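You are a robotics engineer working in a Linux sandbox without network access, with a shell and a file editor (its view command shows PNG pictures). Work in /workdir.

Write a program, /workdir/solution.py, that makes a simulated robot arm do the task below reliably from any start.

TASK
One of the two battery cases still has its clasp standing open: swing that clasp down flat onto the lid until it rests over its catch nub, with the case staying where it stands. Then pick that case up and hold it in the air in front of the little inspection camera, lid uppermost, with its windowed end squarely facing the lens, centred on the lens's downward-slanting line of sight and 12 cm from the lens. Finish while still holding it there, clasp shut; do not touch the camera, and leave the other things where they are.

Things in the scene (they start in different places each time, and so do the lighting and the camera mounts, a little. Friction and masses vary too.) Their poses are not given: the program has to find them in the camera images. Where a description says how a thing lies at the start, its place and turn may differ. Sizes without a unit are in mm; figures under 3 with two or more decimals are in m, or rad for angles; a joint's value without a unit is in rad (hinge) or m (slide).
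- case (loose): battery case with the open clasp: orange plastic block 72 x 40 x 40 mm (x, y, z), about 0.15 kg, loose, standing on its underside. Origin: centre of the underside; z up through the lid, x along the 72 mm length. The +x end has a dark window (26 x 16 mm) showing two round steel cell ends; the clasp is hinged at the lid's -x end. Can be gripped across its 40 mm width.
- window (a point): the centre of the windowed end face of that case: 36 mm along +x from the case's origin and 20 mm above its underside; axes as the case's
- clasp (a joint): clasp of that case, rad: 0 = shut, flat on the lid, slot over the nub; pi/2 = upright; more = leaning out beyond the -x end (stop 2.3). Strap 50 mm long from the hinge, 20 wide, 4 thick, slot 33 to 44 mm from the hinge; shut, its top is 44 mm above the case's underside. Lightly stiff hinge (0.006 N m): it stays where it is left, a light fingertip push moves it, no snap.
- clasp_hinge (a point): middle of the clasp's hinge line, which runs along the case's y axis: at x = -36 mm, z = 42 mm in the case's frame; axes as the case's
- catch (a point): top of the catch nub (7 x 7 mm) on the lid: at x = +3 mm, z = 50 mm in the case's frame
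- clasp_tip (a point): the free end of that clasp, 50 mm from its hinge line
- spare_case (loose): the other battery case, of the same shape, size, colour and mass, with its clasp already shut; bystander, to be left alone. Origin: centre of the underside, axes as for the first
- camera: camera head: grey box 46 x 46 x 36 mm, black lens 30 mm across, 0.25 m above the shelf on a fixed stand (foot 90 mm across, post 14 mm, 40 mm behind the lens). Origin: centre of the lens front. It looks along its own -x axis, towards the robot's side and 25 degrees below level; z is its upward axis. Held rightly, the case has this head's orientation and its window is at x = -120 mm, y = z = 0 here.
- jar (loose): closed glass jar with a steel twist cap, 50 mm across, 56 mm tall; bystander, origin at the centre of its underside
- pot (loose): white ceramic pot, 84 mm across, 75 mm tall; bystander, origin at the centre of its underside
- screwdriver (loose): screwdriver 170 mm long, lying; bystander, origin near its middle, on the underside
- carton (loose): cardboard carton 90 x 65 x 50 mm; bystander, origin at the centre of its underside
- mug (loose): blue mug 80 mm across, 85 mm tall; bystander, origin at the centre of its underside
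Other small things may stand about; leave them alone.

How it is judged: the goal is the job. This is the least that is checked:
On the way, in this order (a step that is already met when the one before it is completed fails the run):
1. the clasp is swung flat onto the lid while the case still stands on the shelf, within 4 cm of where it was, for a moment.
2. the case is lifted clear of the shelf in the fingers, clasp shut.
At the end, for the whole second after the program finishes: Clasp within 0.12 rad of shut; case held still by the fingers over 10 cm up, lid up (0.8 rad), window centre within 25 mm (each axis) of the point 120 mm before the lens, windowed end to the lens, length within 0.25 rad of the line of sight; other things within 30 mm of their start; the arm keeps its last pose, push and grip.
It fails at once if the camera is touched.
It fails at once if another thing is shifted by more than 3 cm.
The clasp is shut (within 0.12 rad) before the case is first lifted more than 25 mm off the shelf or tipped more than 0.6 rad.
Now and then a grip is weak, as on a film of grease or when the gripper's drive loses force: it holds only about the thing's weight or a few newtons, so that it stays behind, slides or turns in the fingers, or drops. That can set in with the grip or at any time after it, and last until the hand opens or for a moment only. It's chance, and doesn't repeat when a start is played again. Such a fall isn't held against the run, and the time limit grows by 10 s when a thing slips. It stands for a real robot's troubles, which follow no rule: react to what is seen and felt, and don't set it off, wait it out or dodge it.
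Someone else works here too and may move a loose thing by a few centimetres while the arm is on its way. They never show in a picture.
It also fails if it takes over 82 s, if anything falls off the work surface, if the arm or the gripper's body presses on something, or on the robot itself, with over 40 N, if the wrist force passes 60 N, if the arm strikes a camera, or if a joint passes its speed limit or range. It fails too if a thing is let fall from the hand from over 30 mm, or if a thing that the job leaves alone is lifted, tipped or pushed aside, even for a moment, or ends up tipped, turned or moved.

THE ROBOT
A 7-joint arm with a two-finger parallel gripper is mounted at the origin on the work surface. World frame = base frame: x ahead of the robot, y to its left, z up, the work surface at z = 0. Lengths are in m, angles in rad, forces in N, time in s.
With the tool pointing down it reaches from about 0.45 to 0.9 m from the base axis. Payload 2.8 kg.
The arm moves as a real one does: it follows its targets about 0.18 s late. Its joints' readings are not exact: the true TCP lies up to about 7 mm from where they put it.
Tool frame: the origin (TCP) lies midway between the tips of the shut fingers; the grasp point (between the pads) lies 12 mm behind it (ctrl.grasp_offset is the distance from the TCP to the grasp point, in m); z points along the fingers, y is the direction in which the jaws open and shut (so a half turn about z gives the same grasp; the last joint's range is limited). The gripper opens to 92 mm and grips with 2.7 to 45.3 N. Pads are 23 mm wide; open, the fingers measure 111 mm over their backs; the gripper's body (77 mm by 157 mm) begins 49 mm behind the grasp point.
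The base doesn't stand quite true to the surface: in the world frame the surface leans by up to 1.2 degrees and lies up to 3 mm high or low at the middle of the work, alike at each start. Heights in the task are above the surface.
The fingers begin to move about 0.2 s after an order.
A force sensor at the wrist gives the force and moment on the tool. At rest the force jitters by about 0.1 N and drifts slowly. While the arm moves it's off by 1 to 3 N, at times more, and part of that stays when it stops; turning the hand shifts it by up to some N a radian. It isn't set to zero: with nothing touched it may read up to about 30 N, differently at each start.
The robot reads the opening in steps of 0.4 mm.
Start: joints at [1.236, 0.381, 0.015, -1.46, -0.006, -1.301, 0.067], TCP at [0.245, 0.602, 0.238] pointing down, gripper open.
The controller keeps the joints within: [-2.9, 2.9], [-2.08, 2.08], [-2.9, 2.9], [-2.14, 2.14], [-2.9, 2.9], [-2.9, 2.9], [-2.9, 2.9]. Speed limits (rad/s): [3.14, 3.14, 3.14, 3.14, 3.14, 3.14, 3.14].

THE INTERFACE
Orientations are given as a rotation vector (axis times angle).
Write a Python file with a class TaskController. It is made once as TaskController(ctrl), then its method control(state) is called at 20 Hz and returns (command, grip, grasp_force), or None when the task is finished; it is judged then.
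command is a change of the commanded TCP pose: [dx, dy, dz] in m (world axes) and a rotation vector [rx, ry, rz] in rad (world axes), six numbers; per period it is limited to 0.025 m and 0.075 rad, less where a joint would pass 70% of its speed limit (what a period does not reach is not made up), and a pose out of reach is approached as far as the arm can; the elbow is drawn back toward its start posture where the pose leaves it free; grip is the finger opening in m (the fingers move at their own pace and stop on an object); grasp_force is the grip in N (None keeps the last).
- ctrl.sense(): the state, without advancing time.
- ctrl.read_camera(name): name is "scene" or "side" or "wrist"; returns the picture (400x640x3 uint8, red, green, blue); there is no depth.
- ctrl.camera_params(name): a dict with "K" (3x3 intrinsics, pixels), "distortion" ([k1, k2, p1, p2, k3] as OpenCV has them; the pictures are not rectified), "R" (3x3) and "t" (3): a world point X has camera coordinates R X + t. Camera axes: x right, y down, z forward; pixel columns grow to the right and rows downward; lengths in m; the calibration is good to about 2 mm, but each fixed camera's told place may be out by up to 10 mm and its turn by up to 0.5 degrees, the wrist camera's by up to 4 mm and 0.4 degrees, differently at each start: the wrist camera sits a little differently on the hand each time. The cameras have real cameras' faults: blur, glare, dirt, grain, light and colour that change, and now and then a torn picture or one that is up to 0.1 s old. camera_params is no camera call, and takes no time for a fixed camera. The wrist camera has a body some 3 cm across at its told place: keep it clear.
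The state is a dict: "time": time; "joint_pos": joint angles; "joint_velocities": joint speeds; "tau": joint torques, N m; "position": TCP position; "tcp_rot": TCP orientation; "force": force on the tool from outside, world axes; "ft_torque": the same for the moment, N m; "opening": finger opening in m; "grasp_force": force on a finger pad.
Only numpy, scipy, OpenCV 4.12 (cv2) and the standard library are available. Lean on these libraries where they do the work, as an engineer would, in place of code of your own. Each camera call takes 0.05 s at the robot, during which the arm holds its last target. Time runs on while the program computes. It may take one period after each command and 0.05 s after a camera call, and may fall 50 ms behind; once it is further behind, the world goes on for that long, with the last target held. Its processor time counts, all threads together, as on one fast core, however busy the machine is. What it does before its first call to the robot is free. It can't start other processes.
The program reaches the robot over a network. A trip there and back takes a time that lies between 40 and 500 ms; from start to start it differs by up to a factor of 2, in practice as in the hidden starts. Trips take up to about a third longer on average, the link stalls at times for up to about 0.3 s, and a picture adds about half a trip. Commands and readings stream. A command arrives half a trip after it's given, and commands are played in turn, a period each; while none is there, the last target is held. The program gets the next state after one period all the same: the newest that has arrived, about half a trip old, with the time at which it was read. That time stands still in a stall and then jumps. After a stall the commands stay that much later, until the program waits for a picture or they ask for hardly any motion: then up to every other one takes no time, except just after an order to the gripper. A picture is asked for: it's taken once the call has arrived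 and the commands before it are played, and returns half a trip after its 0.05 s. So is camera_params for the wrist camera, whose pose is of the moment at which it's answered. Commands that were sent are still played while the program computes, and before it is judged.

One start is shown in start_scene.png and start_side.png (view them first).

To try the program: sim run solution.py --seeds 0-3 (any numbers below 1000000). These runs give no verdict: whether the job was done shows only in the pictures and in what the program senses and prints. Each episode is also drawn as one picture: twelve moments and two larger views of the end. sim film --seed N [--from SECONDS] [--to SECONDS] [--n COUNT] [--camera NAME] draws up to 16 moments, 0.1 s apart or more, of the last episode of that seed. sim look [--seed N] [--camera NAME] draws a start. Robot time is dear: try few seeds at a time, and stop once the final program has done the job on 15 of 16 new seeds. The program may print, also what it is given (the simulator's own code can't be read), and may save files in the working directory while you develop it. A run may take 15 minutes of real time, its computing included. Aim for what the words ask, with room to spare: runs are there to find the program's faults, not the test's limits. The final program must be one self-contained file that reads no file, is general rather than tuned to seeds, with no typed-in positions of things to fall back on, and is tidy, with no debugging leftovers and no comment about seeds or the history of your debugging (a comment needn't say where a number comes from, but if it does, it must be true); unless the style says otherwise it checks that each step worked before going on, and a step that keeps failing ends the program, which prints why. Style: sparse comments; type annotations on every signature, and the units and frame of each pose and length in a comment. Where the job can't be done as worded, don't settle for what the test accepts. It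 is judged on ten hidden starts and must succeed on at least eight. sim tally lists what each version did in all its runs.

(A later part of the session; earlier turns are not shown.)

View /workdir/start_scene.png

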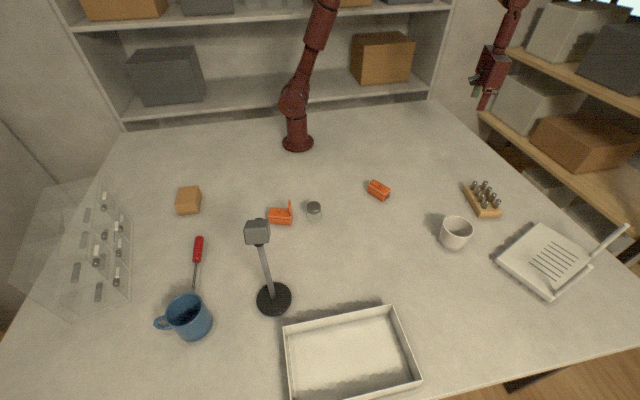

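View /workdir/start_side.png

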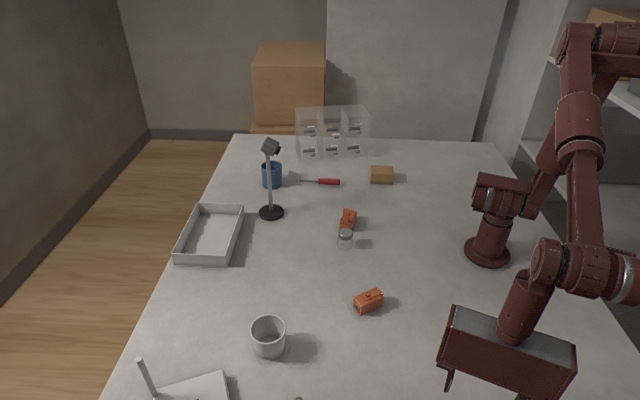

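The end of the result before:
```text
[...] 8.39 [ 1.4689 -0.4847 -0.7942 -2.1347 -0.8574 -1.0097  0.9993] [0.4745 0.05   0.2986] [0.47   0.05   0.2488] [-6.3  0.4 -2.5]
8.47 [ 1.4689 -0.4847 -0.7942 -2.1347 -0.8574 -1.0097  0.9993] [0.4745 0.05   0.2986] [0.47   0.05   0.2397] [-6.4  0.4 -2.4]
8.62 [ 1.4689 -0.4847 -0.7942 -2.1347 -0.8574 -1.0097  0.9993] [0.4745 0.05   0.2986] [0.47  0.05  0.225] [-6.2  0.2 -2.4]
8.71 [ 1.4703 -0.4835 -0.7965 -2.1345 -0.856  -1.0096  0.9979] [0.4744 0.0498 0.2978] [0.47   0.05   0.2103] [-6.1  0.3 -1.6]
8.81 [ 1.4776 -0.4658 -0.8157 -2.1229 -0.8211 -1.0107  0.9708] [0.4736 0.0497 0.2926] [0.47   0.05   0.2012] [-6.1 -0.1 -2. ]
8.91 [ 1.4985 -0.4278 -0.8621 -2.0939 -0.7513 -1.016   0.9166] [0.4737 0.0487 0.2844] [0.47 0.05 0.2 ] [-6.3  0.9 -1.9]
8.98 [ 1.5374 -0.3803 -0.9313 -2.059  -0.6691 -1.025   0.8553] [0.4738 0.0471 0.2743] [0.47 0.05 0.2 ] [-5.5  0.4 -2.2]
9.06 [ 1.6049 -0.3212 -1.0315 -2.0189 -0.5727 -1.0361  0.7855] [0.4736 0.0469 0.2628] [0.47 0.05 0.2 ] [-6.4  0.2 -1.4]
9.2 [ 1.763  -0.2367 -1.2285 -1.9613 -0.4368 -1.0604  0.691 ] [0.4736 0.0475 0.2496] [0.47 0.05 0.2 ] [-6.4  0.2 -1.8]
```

```bash
cd /workdir; python3 -c "
import pickle,glob,cv2,numpy as np
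D=[pickle.load(open(f,'rb'))[0] for f in sorted(glob.glob('data/c_*'))]
def cr(s,i,u,v,r=60):
    im=cv2.copyMakeBorder(D[s][i][2][...,::-1],r,r,r,r,0)[v:v+2*r,u:u+2*r]
    return cv2.resize(cv2.convertScaleAbs(im,alpha=1.5),(480,480),interpolation=cv2.INTER_CUBIC)
a=[cr(0,4,382,60),cr(2,4,325,95),cr(0,7,330,150),cr(0,8,345,100),cr(0,10,310,95),cr(2,7,335,140),cr(2,8,425,70),cr(2,10,315,115),cr(0,8,345,250),cr(2,9,420,250),cr(0,5,236,190,30),cr(2,5,258,205,30)]
cv2.imwrite('m.png',np.vstack([np.hstack(a[i*4:i*4+4]) for i in range(3)]))"
```

View /workdir/m.png

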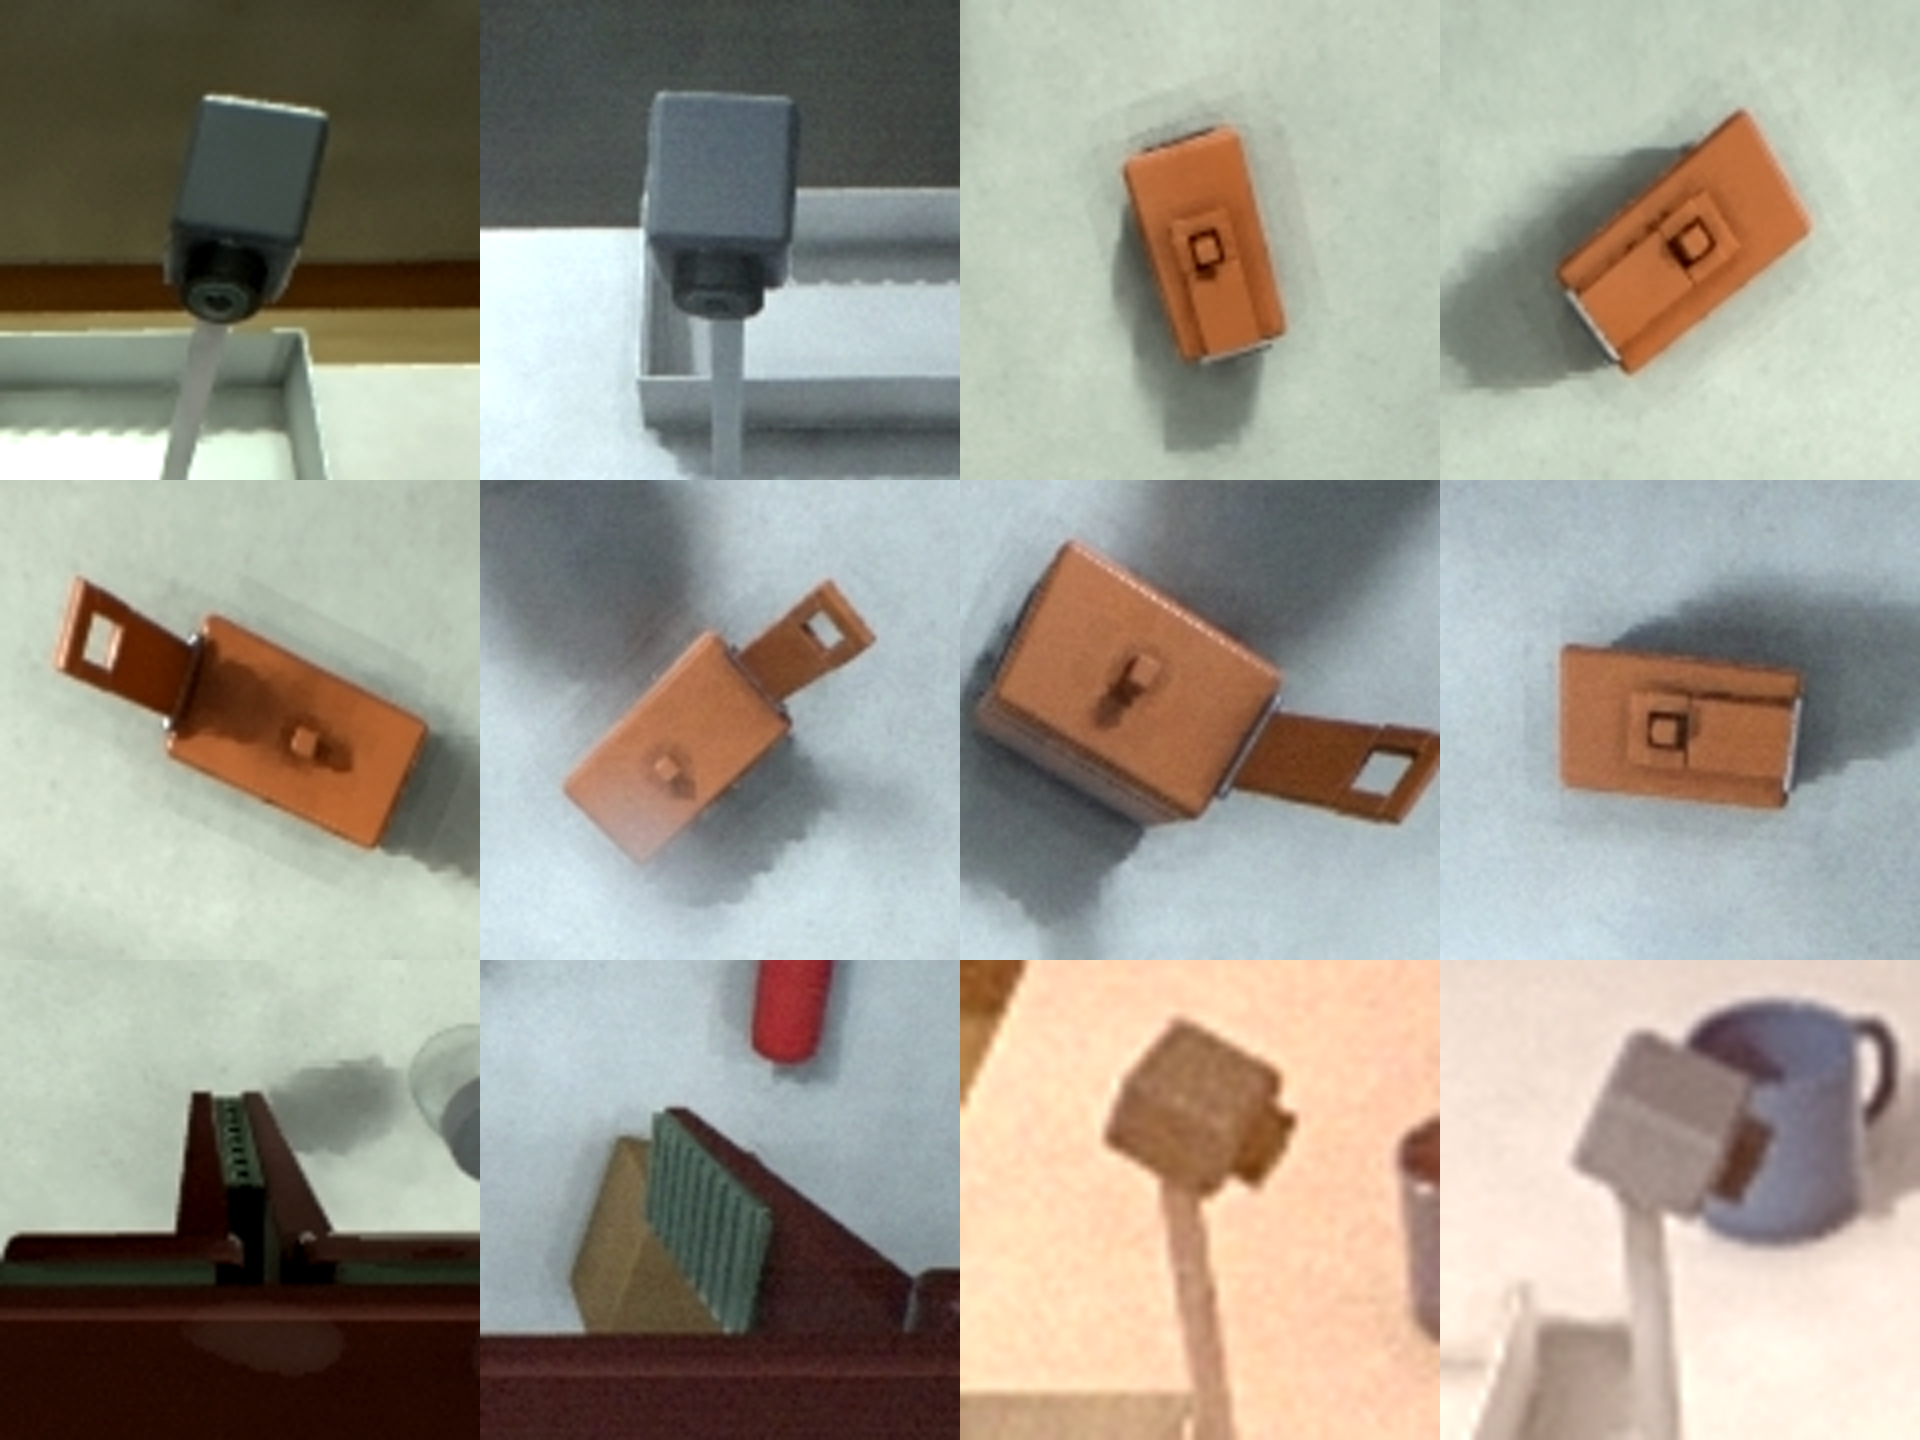

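```bash
cd /workdir; cat > dev/p1.py <<'E'
"""Shut the open clasp of a battery case, then hold the case up to the inspection camera.

Lengths are in m, angles in rad, forces in N and times in s. A pose is a 4x4 matrix that maps
a thing's own frame into the world (base) frame, unless its comment names another frame.
"""
from __future__ import annotations

import itertools
from dataclasses import dataclass, replace
from functools import cached_property
from typing import Any, Generator, Sequence

import cv2
import numpy as np
from scipy import ndimage, optimize
from scipy.spatial.transform import Rotation

Array = np.ndarray
Steps = Generator[Array, None, Any]  # yields one 6-vector command per period

# Case frame, m.
CASE_SIZE = np.array([0.072, 0.040, 0.040])
CASE_CENTRE = np.array([0.0, 0.0, 0.020])
WINDOW = np.array([0.036, 0.0, 0.020])
HINGE = np.array([-0.036, 0.0, 0.042])
STRAP_LENGTH, STRAP_THICKNESS = 0.050, 0.004  # m
CLASP_STOP = 2.3  # rad

# Inspection camera, m and rad.
LENS_HEIGHT, LENS_SETBACK, LENS_TILT = 0.25, 0.040, np.radians(25)
LENS_RADIUS, LENS_LENGTH, SHOW_DISTANCE = 0.015, 0.014, 0.120
HEAD_SIZE = np.array([0.046, 0.046, 0.036])  # head frame
HEAD_CENTRE = np.array([LENS_LENGTH + HEAD_SIZE[0] / 2, 0.0, 0.0])  # head frame

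WORK_AREA = np.array([[0.25, -0.55], [0.95, 0.55]])  # world x, y bounds of all searches, m
CORNERS = np.array(list(itertools.product((-0.5, 0.5), repeat=3)))


def pose(position: Sequence[float] = (0, 0, 0), yaw: float = 0, pitch: float = 0, roll: float = 0) -> Array:
    """Pose from a position (m) and turns (rad) about z, then the new y, then the new x."""
    return rigid(position, Rotation.from_euler("ZYX", [yaw, pitch, roll]).as_matrix())


def rigid(position: Sequence[float], rotation: Array) -> Array:
    matrix = np.eye(4)
    matrix[:3, :3], matrix[:3, 3] = rotation, position
    return matrix


def apply(frame: Array, points: Array) -> Array:
    return points @ frame[:3, :3].T + frame[:3, 3]


def nudged(frame: Array, change: Array) -> Array:
    """Frame shifted by change[:3] (m) and turned about its origin by change[3:] (rad), in its parent's axes."""
    return rigid(frame[:3, 3] + change[:3], cv2.Rodrigues(np.array(change[3:6], float))[0] @ frame[:3, :3])


def difference(goal: Array, start: Array) -> Array:
    """The change (m, rad) for which nudged(start, change) is goal."""
    return np.r_[goal[:3, 3] - start[:3, 3], Rotation.from_matrix(goal[:3, :3] @ start[:3, :3].T).as_rotvec()]


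def heading(frame: Array) -> float:
    return float(np.arctan2(frame[1, 0], frame[0, 0]))


def wrap(angle: float) -> float:
    return (angle + np.pi) % (2 * np.pi) - np.pi


def block(low: Sequence[float], high: Sequence[float]) -> Array:
    return (np.add(low, high) / 2) + CORNERS * np.subtract(high, low)


@dataclass
class View:
    """A rectified picture and the camera that took it."""

    image: Array
    intrinsics: Array
    camera: Array  # camera pose, m
    usable: Array  # 1 where the hand does not hide the scene

    def project(self, points: Array) -> Array:
        pixels = (points - self.camera[:3, 3]) @ (self.camera[:3, :3] @ self.intrinsics.T)
        return pixels[..., :2] / np.maximum(pixels[..., 2:], 1e-3)

    def on_level(self, pixel: Sequence[float], height: float) -> Array:
        """World point (m) at the given world height (m) that is seen at a pixel."""
        ray = self.camera[:3, :3] @ np.linalg.solve(self.intrinsics, [*pixel, 1.0])
        return self.camera[:3, 3] + ray * (height - self.camera[2, 3]) / min(ray[2], -1e-3)

    def scale(self, point: Array) -> float:
        """Pixels per m at a world point (m)."""
        return self.intrinsics[0, 0] / max((point - self.camera[:3, 3]) @ self.camera[:3, 2], 0.02)

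    @cached_property
    def balanced(self) -> Array:
        """The picture scaled so that the work surface is (1, 1, 1)."""
        rows, columns = self.usable.shape
        area = np.s_[rows // 4:3 * rows // 4:4, columns // 4:3 * columns // 4:4]
        pixels = self.image[area][self.usable[area] > 0].astype(np.float32)
        brighter = pixels[pixels.sum(1) >= np.percentile(pixels.sum(1), 35)]
        return self.image.astype(np.float32) / np.maximum(np.median(brighter, axis=0), 1)

    @cached_property
    def orange(self) -> Array:
        """Share (0 to 1) of each pixel that is orange plastic."""
        red, green, blue = cv2.split(cv2.GaussianBlur(self.balanced, (0, 0), 0.7))
        chroma = red - blue
        hue = cv2.blur(green - blue, (3, 3)) / np.maximum(cv2.blur(chroma, (3, 3)), 1e-3)
        core = (chroma > 0.27 * red) & (chroma > 0.10) & (hue > 0.14) & (hue < 0.52)
        kernel = np.ones((3, 3), np.uint8)
        core = cv2.morphologyEx(core.astype(np.uint8), cv2.MORPH_OPEN, kernel[:2, :2])
        rim = np.clip(chroma / np.maximum(cv2.dilate(chroma, kernel, iterations=2), 0.1), 0, 1)
        return np.maximum(rim * cv2.dilate(core, kernel), cv2.erode(core, kernel)) * self.usable


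def sample(picture: Array, pixels: Array) -> Array:
    """Bilinear values at an (n, m, 2) array of pixels; 0 outside the picture."""
    return cv2.remap(picture, pixels.astype(np.float32), None, cv2.INTER_LINEAR)


# ---------------------------------------------------------------- finding a case

@dataclass
class Case:
    frame: Array  # case pose, m
    clasp: float  # rad
    match: float = 0.0  # overlap (0 to 1) of the model's outline with the orange in the picture

    @property
    def centre(self) -> Array:
        return apply(self.frame, CASE_CENTRE)


# Case frame, m; the strap's parts are relative to the hinge, with the clasp shut.
BODY = block((-0.0355, -0.0195, 0.0005), (0.0355, 0.0195, 0.0395))
NUB = block((-0.0005, -0.0035, 0.040), (0.0065, 0.0035, 0.050))
PANE = block((0.036, -0.013, 0.012), (0.037, 0.013, 0.028))
PIN = block((-0.038, -0.013, 0.040), (-0.034, 0.013, 0.044))
STRAP = [block((0.003, -0.010, -0.002), (0.033, 0.010, 0.002)),
         block((0.044, -0.010, -0.002), (0.050, 0.010, 0.002)),
         block((0.033, -0.010, -0.002), (0.044, -0.005, 0.002)),
         block((0.033, 0.005, -0.002), (0.044, 0.010, 0.002))]


class Outline:
    """Compares the drawn outline of a case with the orange near a world point (m)."""

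    FINE = 3  # drawn pixels per picture pixel

    def __init__(self, view: View, point: Array) -> None:
        self.view, self.scale = view, view.scale(point)
        corners = view.project(point + CORNERS * [0.15, 0.15, 0.0] + [0, 0, 0.02])
        corners = np.r_[corners, view.project(point + CORNERS * [0.11, 0.11, 0.10] + [0, 0, 0.025])]
        size = np.array(view.usable.shape[::-1])
        self.low = np.clip(corners.min(0), 0, size - 8).astype(int)
        high = np.clip(corners.max(0), self.low + 8, size).astype(int)
        area = np.s_[self.low[1]:high[1], self.low[0]:high[0]]
        self.usable, seen = view.usable[area], view.orange[area]

        # Orange patches that lie wholly apart from the point belong to other things.
        labels, _ = ndimage.label(cv2.dilate(seen, None) > 0.3)
        rows, columns = np.indices(seen.shape)
        u, v = view.project(point) - self.low
        own = np.unique(labels[np.hypot(columns - u, rows - v) < 0.02 * self.scale])
        self.seen = seen * np.isin(labels, own[own > 0])

    def draw(self, case: Case) -> Array:
        cos, sin = np.cos(case.clasp), np.sin(case.clasp)
        swing = np.array([[cos, 0, sin], [0, 1, 0], [-sin, 0, cos]])
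        eye = (self.view.camera[:3, 3] - case.frame[:3, 3]) @ case.frame[:3, :3]
        parts = [(PIN, 0), (NUB, 255)] + [(part @ swing + HINGE, 255) for part in STRAP]
        parts.insert(0 if eye[2] > HINGE[2] else len(parts), (BODY, 255))
        if eye[0] > WINDOW[0]:
            parts.append((PANE, 0))
        pixels = self.view.project(apply(case.frame, np.array([part for part, _ in parts])))
        pixels = np.clip((pixels - self.low + 0.5) * self.FINE - 0.5, -5000, 5000)
        canvas = np.zeros(np.array(self.seen.shape) * self.FINE, np.uint8)
        for corners, (_, shade) in zip((pixels * 16).astype(np.int32), parts):
            cv2.fillConvexPoly(canvas, cv2.convexHull(corners), shade, shift=4)
        drawn = cv2.resize(canvas, self.seen.shape[::-1], interpolation=cv2.INTER_AREA)
        return cv2.GaussianBlur(drawn, (3, 3), 0.7) * (self.usable / np.float32(255))

    def scored(self, case: Case) -> Case:
        drawn = self.draw(case)
        overlap = np.minimum(drawn, self.seen).sum() / max(np.maximum(drawn, self.seen).sum(), 1)
        return replace(case, match=float(overlap))

    def centred(self, case: Case) -> Case:
        """The case slid over the surface so that its outline's centroid is the seen one."""
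        drawn, seen = cv2.moments(self.draw(case)), cv2.moments(self.seen)
        if min(drawn["m00"], seen["m00"]) < 1:
            return replace(case, match=0.0)
        was, wanted = (self.view.on_level(np.array([m["m10"], m["m01"]]) / m["m00"] + self.low, 0.035)
                       for m in (drawn, seen))
        return self.scored(replace(case, frame=nudged(case.frame, np.r_[wanted - was, 0, 0, 0])))

    def refined(self, case: Case, axes: Array, spread: Array) -> Case:
        """Least-squares fit along `axes`, rows of (world shift m, world turn rad, clasp rad).

        `spread` is how far the case is expected to lie from its given pose along each axis.
        """
        steps = np.where(axes[:, :3].any(1), 0.5, 0.5 / 0.03) / self.scale
        band = cv2.dilate(np.maximum(self.draw(case), self.seen), None, iterations=5) > 0.1

        def varied(x: Array) -> Case:
            change = (x * steps) @ axes
            return Case(nudged(case.frame, change), float(np.clip(case.clasp + change[6], 0, CLASP_STOP)))

        def residual(x: Array) -> Array:
            return np.r_[(self.draw(varied(x)) - self.seen)[band], 1.5 * x * steps / spread]

        def jacobian(x: Array) -> Array:
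            return np.column_stack([(residual(x + e) - residual(x - e)) / 2 for e in np.eye(len(x))])

        fit = optimize.least_squares(residual, np.zeros(len(axes)), jacobian, x_scale=8.0, max_nfev=12, ftol=3e-3)
        return self.scored(varied(fit.x))


def fit_standing(view: View, point: Array, clasps: Sequence[float] = (0.0, 1.1, 1.6, 2.0)) -> Case:
    """Best fit of an upright case whose centre is near a world point (m)."""
    outline = Outline(view, point)
    axes, spread = np.eye(7)[[0, 1, 2, 5, 6]], np.array([0.1, 0.1, 0.003, 2.0, 1.0])
    best = []
    for clasp in clasps:
        guesses = [outline.centred(Case(pose(point - CASE_CENTRE, yaw), clasp))
                   for yaw in np.linspace(-np.pi, np.pi, 20, endpoint=False)]
        best += sorted(guesses, key=lambda case: -case.match)[:2]
    fits = [outline.refined(case, axes, spread) for case in sorted(best, key=lambda case: -case.match)[:3]]
    return max(fits, key=lambda case: case.match)


def orange_spots(view: View) -> list[Array]:
    """World points (m), at the height of a case's centre, of orange patches of about a case's size."""
    _, _, stats, centroids = cv2.connectedComponentsWithStats((view.orange > 0.5).astype(np.uint8))
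    spots = []
    for area, centroid in zip(stats[1:, cv2.CC_STAT_AREA], centroids[1:]):
        point = view.on_level(centroid, 0.025)
        inside = np.all((WORK_AREA[0] < point[:2]) & (point[:2] < WORK_AREA[1]))
        if inside and 0.001 < area / view.scale(point) ** 2 < 0.016:
            spots.append(np.r_[point[:2], CASE_CENTRE[2]])
    return spots


# ---------------------------------------------------------------- finding the inspection camera

def ring(radius: float, count: int = 12) -> Array:
    angles = np.linspace(0, 2 * np.pi, count, endpoint=False)
    return radius * np.column_stack([np.cos(angles), np.sin(angles), np.zeros(count)])


def find_stand(views: Sequence[View]) -> Array:
    """World x, y (m) of the post: where all views show a dark foot with a dark head above it."""
    grid = np.mgrid[WORK_AREA[0, 0]:WORK_AREA[1, 0]:0.007, WORK_AREA[0, 1]:WORK_AREA[1, 1]:0.007]
    places = np.column_stack([grid.reshape(2, -1).T, np.zeros(grid[0].size)])[:, None]
    score = np.ones(len(places))
    for view in views:
        grey = cv2.GaussianBlur(view.balanced.max(2), (0, 0), 1.2)
        dark = 1 - grey / np.maximum(cv2.morphologyEx(grey, cv2.MORPH_CLOSE, np.ones((45, 45))), 0.05)
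        for height, axes, inner, outer in ((0.008, np.eye(3), 0.030, 0.062),
                                           (LENS_HEIGHT + 0.015, view.camera[:3, :3].T, 0.012, 0.048)):
            within, around = (sample(dark, view.project(places + [0, 0, height] + ring(radius) @ axes))
                              for radius in (inner, outer))
            score *= np.maximum(within.mean(1) - np.median(around, axis=1), 0) + 0.04
    return places[np.argmax(score), 0, :2]


def head_pose(params: Array) -> Array:
    """Head pose from the post's world x, y (m), the lens's world z (m) and the head's yaw (rad)."""
    return pose(params[:3], params[3]) @ pose((-LENS_SETBACK, 0, 0), pitch=-LENS_TILT)


def head_edges(eye: Array) -> Array:
    """Short pieces (n, 2, 3) of the head's edges that show from `eye`; all in the head frame, m."""
    lines = []
    half = HEAD_SIZE / 2 - 0.0005
    for along, (a, b) in enumerate(((1, 2), (0, 2), (0, 1))):
        for sign_a, sign_b in itertools.product((-1, 1), repeat=2):
            offset = eye - HEAD_CENTRE
            if sign_a * offset[a] > half[a] or sign_b * offset[b] > half[b]:
                line = np.zeros((9, 3))
                line[:, a], line[:, b] = sign_a * half[a], sign_b * half[b]
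                line[:, along] = np.linspace(-0.85, 0.85, 9) * half[along]
                lines.append(line + HEAD_CENTRE)
    facing = np.arctan2(eye[2], eye[1])
    for depth, start, stop in ((0.0, np.pi / 2, 3 * np.pi / 2), (LENS_LENGTH, -np.pi / 2, np.pi / 2)):
        angles = facing + np.linspace(start, stop, 11)
        lines.append(np.column_stack([np.full(11, depth), LENS_RADIUS * np.cos(angles), LENS_RADIUS * np.sin(angles)]))
    for side in (0, -1):
        lines.append(np.linspace(lines[-1 + side][side] * [0, 1, 1], lines[-1 + side][side], 4))
    return np.concatenate([np.stack([line[:-1], line[1:]], axis=1) for line in lines])


def edge_strength(view: View, blur: float) -> Array:
    """Per pixel, the strength (0 to 1) of an edge times (1, cos, sin) of twice its normal's angle."""
    levels = cv2.GaussianBlur(np.log(view.balanced + 0.08), (0, 0), 0.8)
    dx, dy = cv2.Sobel(levels, -1, 1, 0, scale=1 / 8), cv2.Sobel(levels, -1, 0, 1, scale=1 / 8)
    xx, yy, xy = (cv2.transform(product, np.ones((1, 3)) / 3) for product in (dx * dx, dy * dy, dx * dy))
    size = np.sqrt(xx + yy) + 1e-6
    weight = view.usable / (size * (size + 0.08))
    return cv2.GaussianBlur(cv2.merge([(xx + yy) * weight, (xx - yy) * weight, 2 * xy * weight]), (0, 0), blur)


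def fit_head(views: Sequence[View], post: Array) -> tuple[Array, float]:
    """Head pose fitted to close views, from the post's rough world x, y (m), and the edges' mean support."""

    def support(params: Array, maps: Sequence[Array], visible_at: Array) -> Array:
        x, y, z, yaw = np.atleast_2d(params.T).T
        turns = Rotation.from_rotvec(np.outer(yaw, [0, 0, 1])).as_matrix().transpose(0, 2, 1)
        total = np.zeros(len(x))
        for view, strength in zip(views, maps):
            edges = head_edges(apply(np.linalg.inv(head_pose(visible_at)), view.camera[:3, 3]))
            points = apply(head_pose(np.zeros(4)), edges.reshape(-1, 3)) @ turns + np.column_stack([x, y, z])[:, None]
            pixels = view.project(points)
            first, second = pixels[:, 0::2], pixels[:, 1::2]
            du, dv = np.moveaxis(second - first, -1, 0)
            values = sample(strength, (first + second) / 2)
            aligned = (values[..., 1] * (dv * dv - du * du) - values[..., 2] * 2 * du * dv) / (du * du + dv * dv + 1e-9)
            total += (0.7 * aligned + 0.3 * values[..., 0]).mean(1)
        return total / len(views)

    coarse, fine = ([edge_strength(view, blur) for view in views] for blur in (2.0, 0.5))
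    shifts = np.mgrid[-0.024:0.025:0.004, -0.024:0.025:0.004, -0.016:0.017:0.004, 0:1].reshape(4, -1)
    starts = []
    for yaw in np.arange(-0.9, 0.91, 0.15):
        middle = np.r_[post, LENS_HEIGHT, yaw]
        scores = support(shifts + middle[:, None], coarse, middle)
        starts.append((scores.max(), middle + shifts[:, np.argmax(scores)]))
    fits = []
    for _, start in sorted(starts, key=lambda entry: -entry[0])[:3]:
        simplex = start + np.r_[np.zeros((1, 4)), np.diag([0.002, 0.002, 0.002, 0.06])]
        fits.append(optimize.minimize(lambda params: -support(params, fine, start)[0], start, method="Nelder-Mead",
                                      options={"initial_simplex": simplex, "xatol": 1e-3, "maxfev": 120}))
    best = min(fits, key=lambda fit: fit.fun)
    return head_pose(best.x), float(-best.fun)
E
cat > dev/t1.py <<'E'
import sys;sys.path.insert(0,'dev')
from p1 import *
import pickle,glob,time
np.set_printoptions(precision=4, suppress=True,linewidth=150)
def mk(n,im,p):
    u=np.ones(im.shape[:2],np.float32)
    if n=='wrist':u[250:]=0
    return View(cv2.undistort(im,p['K'],p['distortion']),p['K'],np.linalg.inv(rigid(p['t'],p['R'])),u)
T=[];H=[]
for f in sorted(glob.glob('data/c_*')):
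    d=pickle.load(open(f,'rb'))[0];V=[mk(x[0],x[2],x[3]) for x in d]
    t=time.process_time();post=find_stand(V[:2]);print('post',post,time.process_time()-t)
    t=time.process_time();h,s=fit_head([V[4]],post);print(h[:3,3],heading(h),s,time.process_time()-t)
    for v in (V[4],V[1],V[0]):
        e=v.project(apply(h,head_edges(apply(np.linalg.inv(h),v.camera[:3,3]))));c=e.mean((0,1)).astype(int)-50
        im=cv2.warpAffine(v.image[...,::-1],np.array([[5,0,-5*c[0]],[0,5,-5*c[1]]],float),(500,500),flags=cv2.INTER_CUBIC)
        cv2.polylines(im,((e-c)*5).astype(np.int32),False,(0,255,0));H.append(im)
    for i in (0,1,3,7,8,9,10):
        v=V[i]
        for p in orange_spots(v):
            t=time.process_time();c=fit_standing(v,p);print(i,c.frame[:3,3],'%.2f %.2f m %.3f t %.2f'%(heading(c.frame),c.clasp,c.match,time.process_time()-t))
            o=Outline(v,p);s=o.seen.shape
            T.append(cv2.resize(np.hstack([v.image[o.low[1]:o.low[1]+s[0],o.low[0]:o.low[0]+s[1],::-1],(np.dstack([o.draw(c),o.seen,o.seen])*255).astype(np.uint8)]),(320,160)))
T+=[T[0]*0]*(-len(T)%6)
cv2.imwrite('m.png',np.vstack([np.hstack(T[i:i+6]) for i in range(0,len(T),6)]))
cv2.imwrite('m2.png',np.vstack([np.hstack(H[i:i+3]) for i in range(0,len(H),3)]))
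E
OMP_NUM_THREADS=1 OPENBLAS_NUM_THREADS=1 python3 dev/t1.py
```

View /workdir/m.png

View /workdir/m2.png

```text
post [ 0.726 -0.018] 0.194352564
[ 0.7338 -0.0159  0.2373] -0.2735237453624946 0.5339909293304222 0.606248694
0 [ 0.3337 -0.1459  0.0001] -2.25 1.12 m 0.785 t 0.42
0 [ 0.5021  0.5332 -0.0002] 2.99 0.70 m 0.438 t 0.47
0 [ 0.3733 -0.3403  0.0009] 2.52 0.93 m 0.644 t 0.41
0 [0.481  0.2133 0.0003] 0.30 0.16 m 0.859 t 0.40
0 [ 0.4638 -0.1353 -0.0003] 3.13 2.23 m 0.912 t 0.37
1 [ 0.7019 -0.3515 -0.0002] 1.75 0.00 m 0.470 t 0.44
1 [ 0.3835 -0.3228  0.0013] -0.51 0.65 m 0.726 t 0.51
1 [ 0.4746 -0.1267 -0.0016] -3.10 1.96 m 0.878 t 0.48
1 [ 0.3271 -0.1145  0.0001] -2.82 0.00 m 0.786 t 0.36
1 [0.4851 0.2232 0.0004] 0.26 0.00 m 0.908 t 0.40
3 [ 0.4718 -0.1306 -0.0012] -3.14 2.02 m 0.909 t 0.65
3 [ 0.48    0.2133 -0.0008] -2.85 0.36 m 0.928 t 0.53
3 [ 0.3469 -0.1284 -0.0028] 1.89 1.31 m 0.518 t 0.59
3 [ 0.3066  0.2018 -0.0016] 2.61 1.62 m 0.398 t 0.65
7 [ 0.4829  0.2151 -0.0007] 0.30 0.26 m 0.941 t 0.60
7 [ 0.474  -0.1349 -0.0046] 3.13 2.01 m 0.943 t 0.79
7 [ 0.3366 -0.1246 -0.0024] -2.95 0.00 m 0.822 t 0.75
8 [ 0.4826  0.2146 -0.0014] 0.29 0.00 m 0.952 t 0.73
9 [ 0.4721 -0.1321 -0.0006] 3.12 2.01 m 0.939 t 0.72
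9 [ 0.4805  0.2149 -0.0043] -2.86 0.04 m 0.950 t 0.70
9 [ 0.3447 -0.1416  0.0031] 1.95 1.08 m 0.772 t 0.65
10 [ 0.471  -0.1299 -0.0022] 3.12 2.02 m 0.931 t 0.95
10 [ 0.3397 -0.1447  0.0178] -2.51 2.12 m 0.691 t 1.09
post [0.684 0.038] 0.163150829000001
[0.6695 0.0406 0.2357] -0.1590847369803643 0.5945779509363103 0.7349826149999998
0 [ 0.3462 -0.1502  0.0012] -2.31 1.10 m 0.698 t 0.59
0 [0.5276 0.5362 0.0009] -3.08 0.16 m 0.423 t 0.47
0 [ 0.4323  0.1771 -0.0002] -2.37 2.15 m 0.774 t 0.54
0 [ 0.3182 -0.3419 -0.0007] 2.92 0.11 m 0.430 t 0.55
0 [ 0.4277 -0.1442  0.0008] 0.29 1.89 m 0.395 t 0.57
1 [ 0.3154 -0.3333  0.0001] -0.50 1.73 m 0.733 t 0.49
1 [ 0.4591 -0.1361 -0.0003] -0.41 0.00 m 0.853 t 0.52
1 [ 0.3249 -0.1167  0.0002] -2.80 0.00 m 0.773 t 0.38
1 [ 0.4319  0.1841 -0.0004] -2.12 2.18 m 0.880 t 0.49
3 [ 0.4908  0.5541 -0.0066] 2.74 2.00 m 0.472 t 0.58
3 [ 0.4585 -0.1399 -0.0007] -0.49 0.00 m 0.931 t 0.61
3 [0.4298 0.1775 0.0008] -2.21 2.14 m 0.907 t 0.72
3 [ 0.3484 -0.1275 -0.0033] 1.87 1.01 m 0.608 t 0.59
3 [ 0.3109 -0.3872 -0.0035] -1.48 2.19 m 0.588 t 0.70
7 [ 0.4604 -0.1423 -0.0018] -0.48 0.17 m 0.950 t 0.81
7 [ 0.431   0.1775 -0.0037] -2.22 2.15 m 0.924 t 0.99
7 [ 0.4444  0.23   -0.0041] 1.65 2.17 m 0.525 t 0.98
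7 [ 0.3429 -0.1451  0.0075] -2.27 1.12 m 0.736 t 0.80
7 [ 0.337  -0.3835 -0.0105] -2.21 2.26 m 0.277 t 0.66
7 [ 0.2856 -0.342  -0.006 ] 0.37 0.00 m 0.421 t 0.82
8 [ 0.4575 -0.1407  0.0013] -0.47 0.09 m 0.955 t 0.97
8 [ 0.3382 -0.1445  0.0194] -2.28 1.09 m 0.690 t 0.71
9 [0.4926 0.557  0.0011] -2.79 0.00 m 0.413 t 0.83
9 [ 0.4603 -0.1445 -0.0032] -0.48 0.00 m 0.932 t 0.82
9 [ 0.4315  0.1797 -0.0018] -2.19 2.16 m 0.930 t 0.79
9 [ 0.3349 -0.1211  0.0032] -2.88 0.00 m 0.802 t 0.90
9 [ 0.3198 -0.3125 -0.0045] 1.69 0.00 m 0.238 t 0.76
10 [ 0.432   0.1808 -0.001 ] -2.19 2.13 m 0.926 t 0.93
post [0.684 0.052] 0.16282360000000295
[0.6636 0.0641 0.2368] -0.023399804136567594 0.5166756909808612 0.7129289060000019
0 [ 0.3485 -0.1462 -0.0001] -2.27 1.08 m 0.783 t 0.55
0 [ 0.5384  0.5277 -0.0001] 0.87 2.30 m 0.499 t 0.72
0 [ 0.5958  0.2973 -0.0008] 2.37 2.23 m 0.866 t 0.57
0 [ 0.518  -0.2278 -0.0001] 0.27 0.23 m 0.876 t 0.52
1 [ 0.3017 -0.326  -0.    ] 0.95 0.00 m 0.262 t 0.74
1 [ 0.5121 -0.2255 -0.0002] 0.25 0.00 m 0.902 t 0.57
1 [ 0.3224 -0.116   0.    ] -2.83 0.00 m 0.773 t 0.47
1 [0.5895 0.3071 0.0003] 2.36 2.12 m 0.845 t 0.67
1 [ 0.2999  0.2128 -0.    ] 0.63 0.00 m 0.544 t 0.44
3 [ 0.5849  0.302  -0.0041] 2.33 2.15 m 0.898 t 0.67
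3 [ 0.4967  0.5259 -0.004 ] 0.42 1.92 m 0.434 t 0.61
3 [ 0.5118 -0.2274 -0.    ] 0.28 0.19 m 0.936 t 0.66
3 [ 0.3426 -0.1296 -0.0025] 1.90 0.95 m 0.705 t 0.57
7 [ 0.5891  0.2959 -0.0031] 2.35 2.13 m 0.902 t 0.88
7 [0.5222 0.5275 0.0107] -0.09 1.12 m 0.490 t 0.95
7 [ 0.5042 -0.2231 -0.0045] 1.56 0.00 m 0.446 t 0.68
8 [ 0.5933  0.299  -0.0051] 2.34 2.19 m 0.922 t 1.21
9 [ 0.5138 -0.2275  0.0012] 0.31 0.79 m 0.916 t 0.65
9 [ 0.3475 -0.1472 -0.0002] -1.27 0.00 m 0.602 t 0.61
10 [ 0.5122 -0.2241  0.0049] 0.28 0.54 m 0.947 t 0.97
10 [ 0.3365 -0.158   0.0144] -2.79 2.09 m 0.771 t 0.81
```

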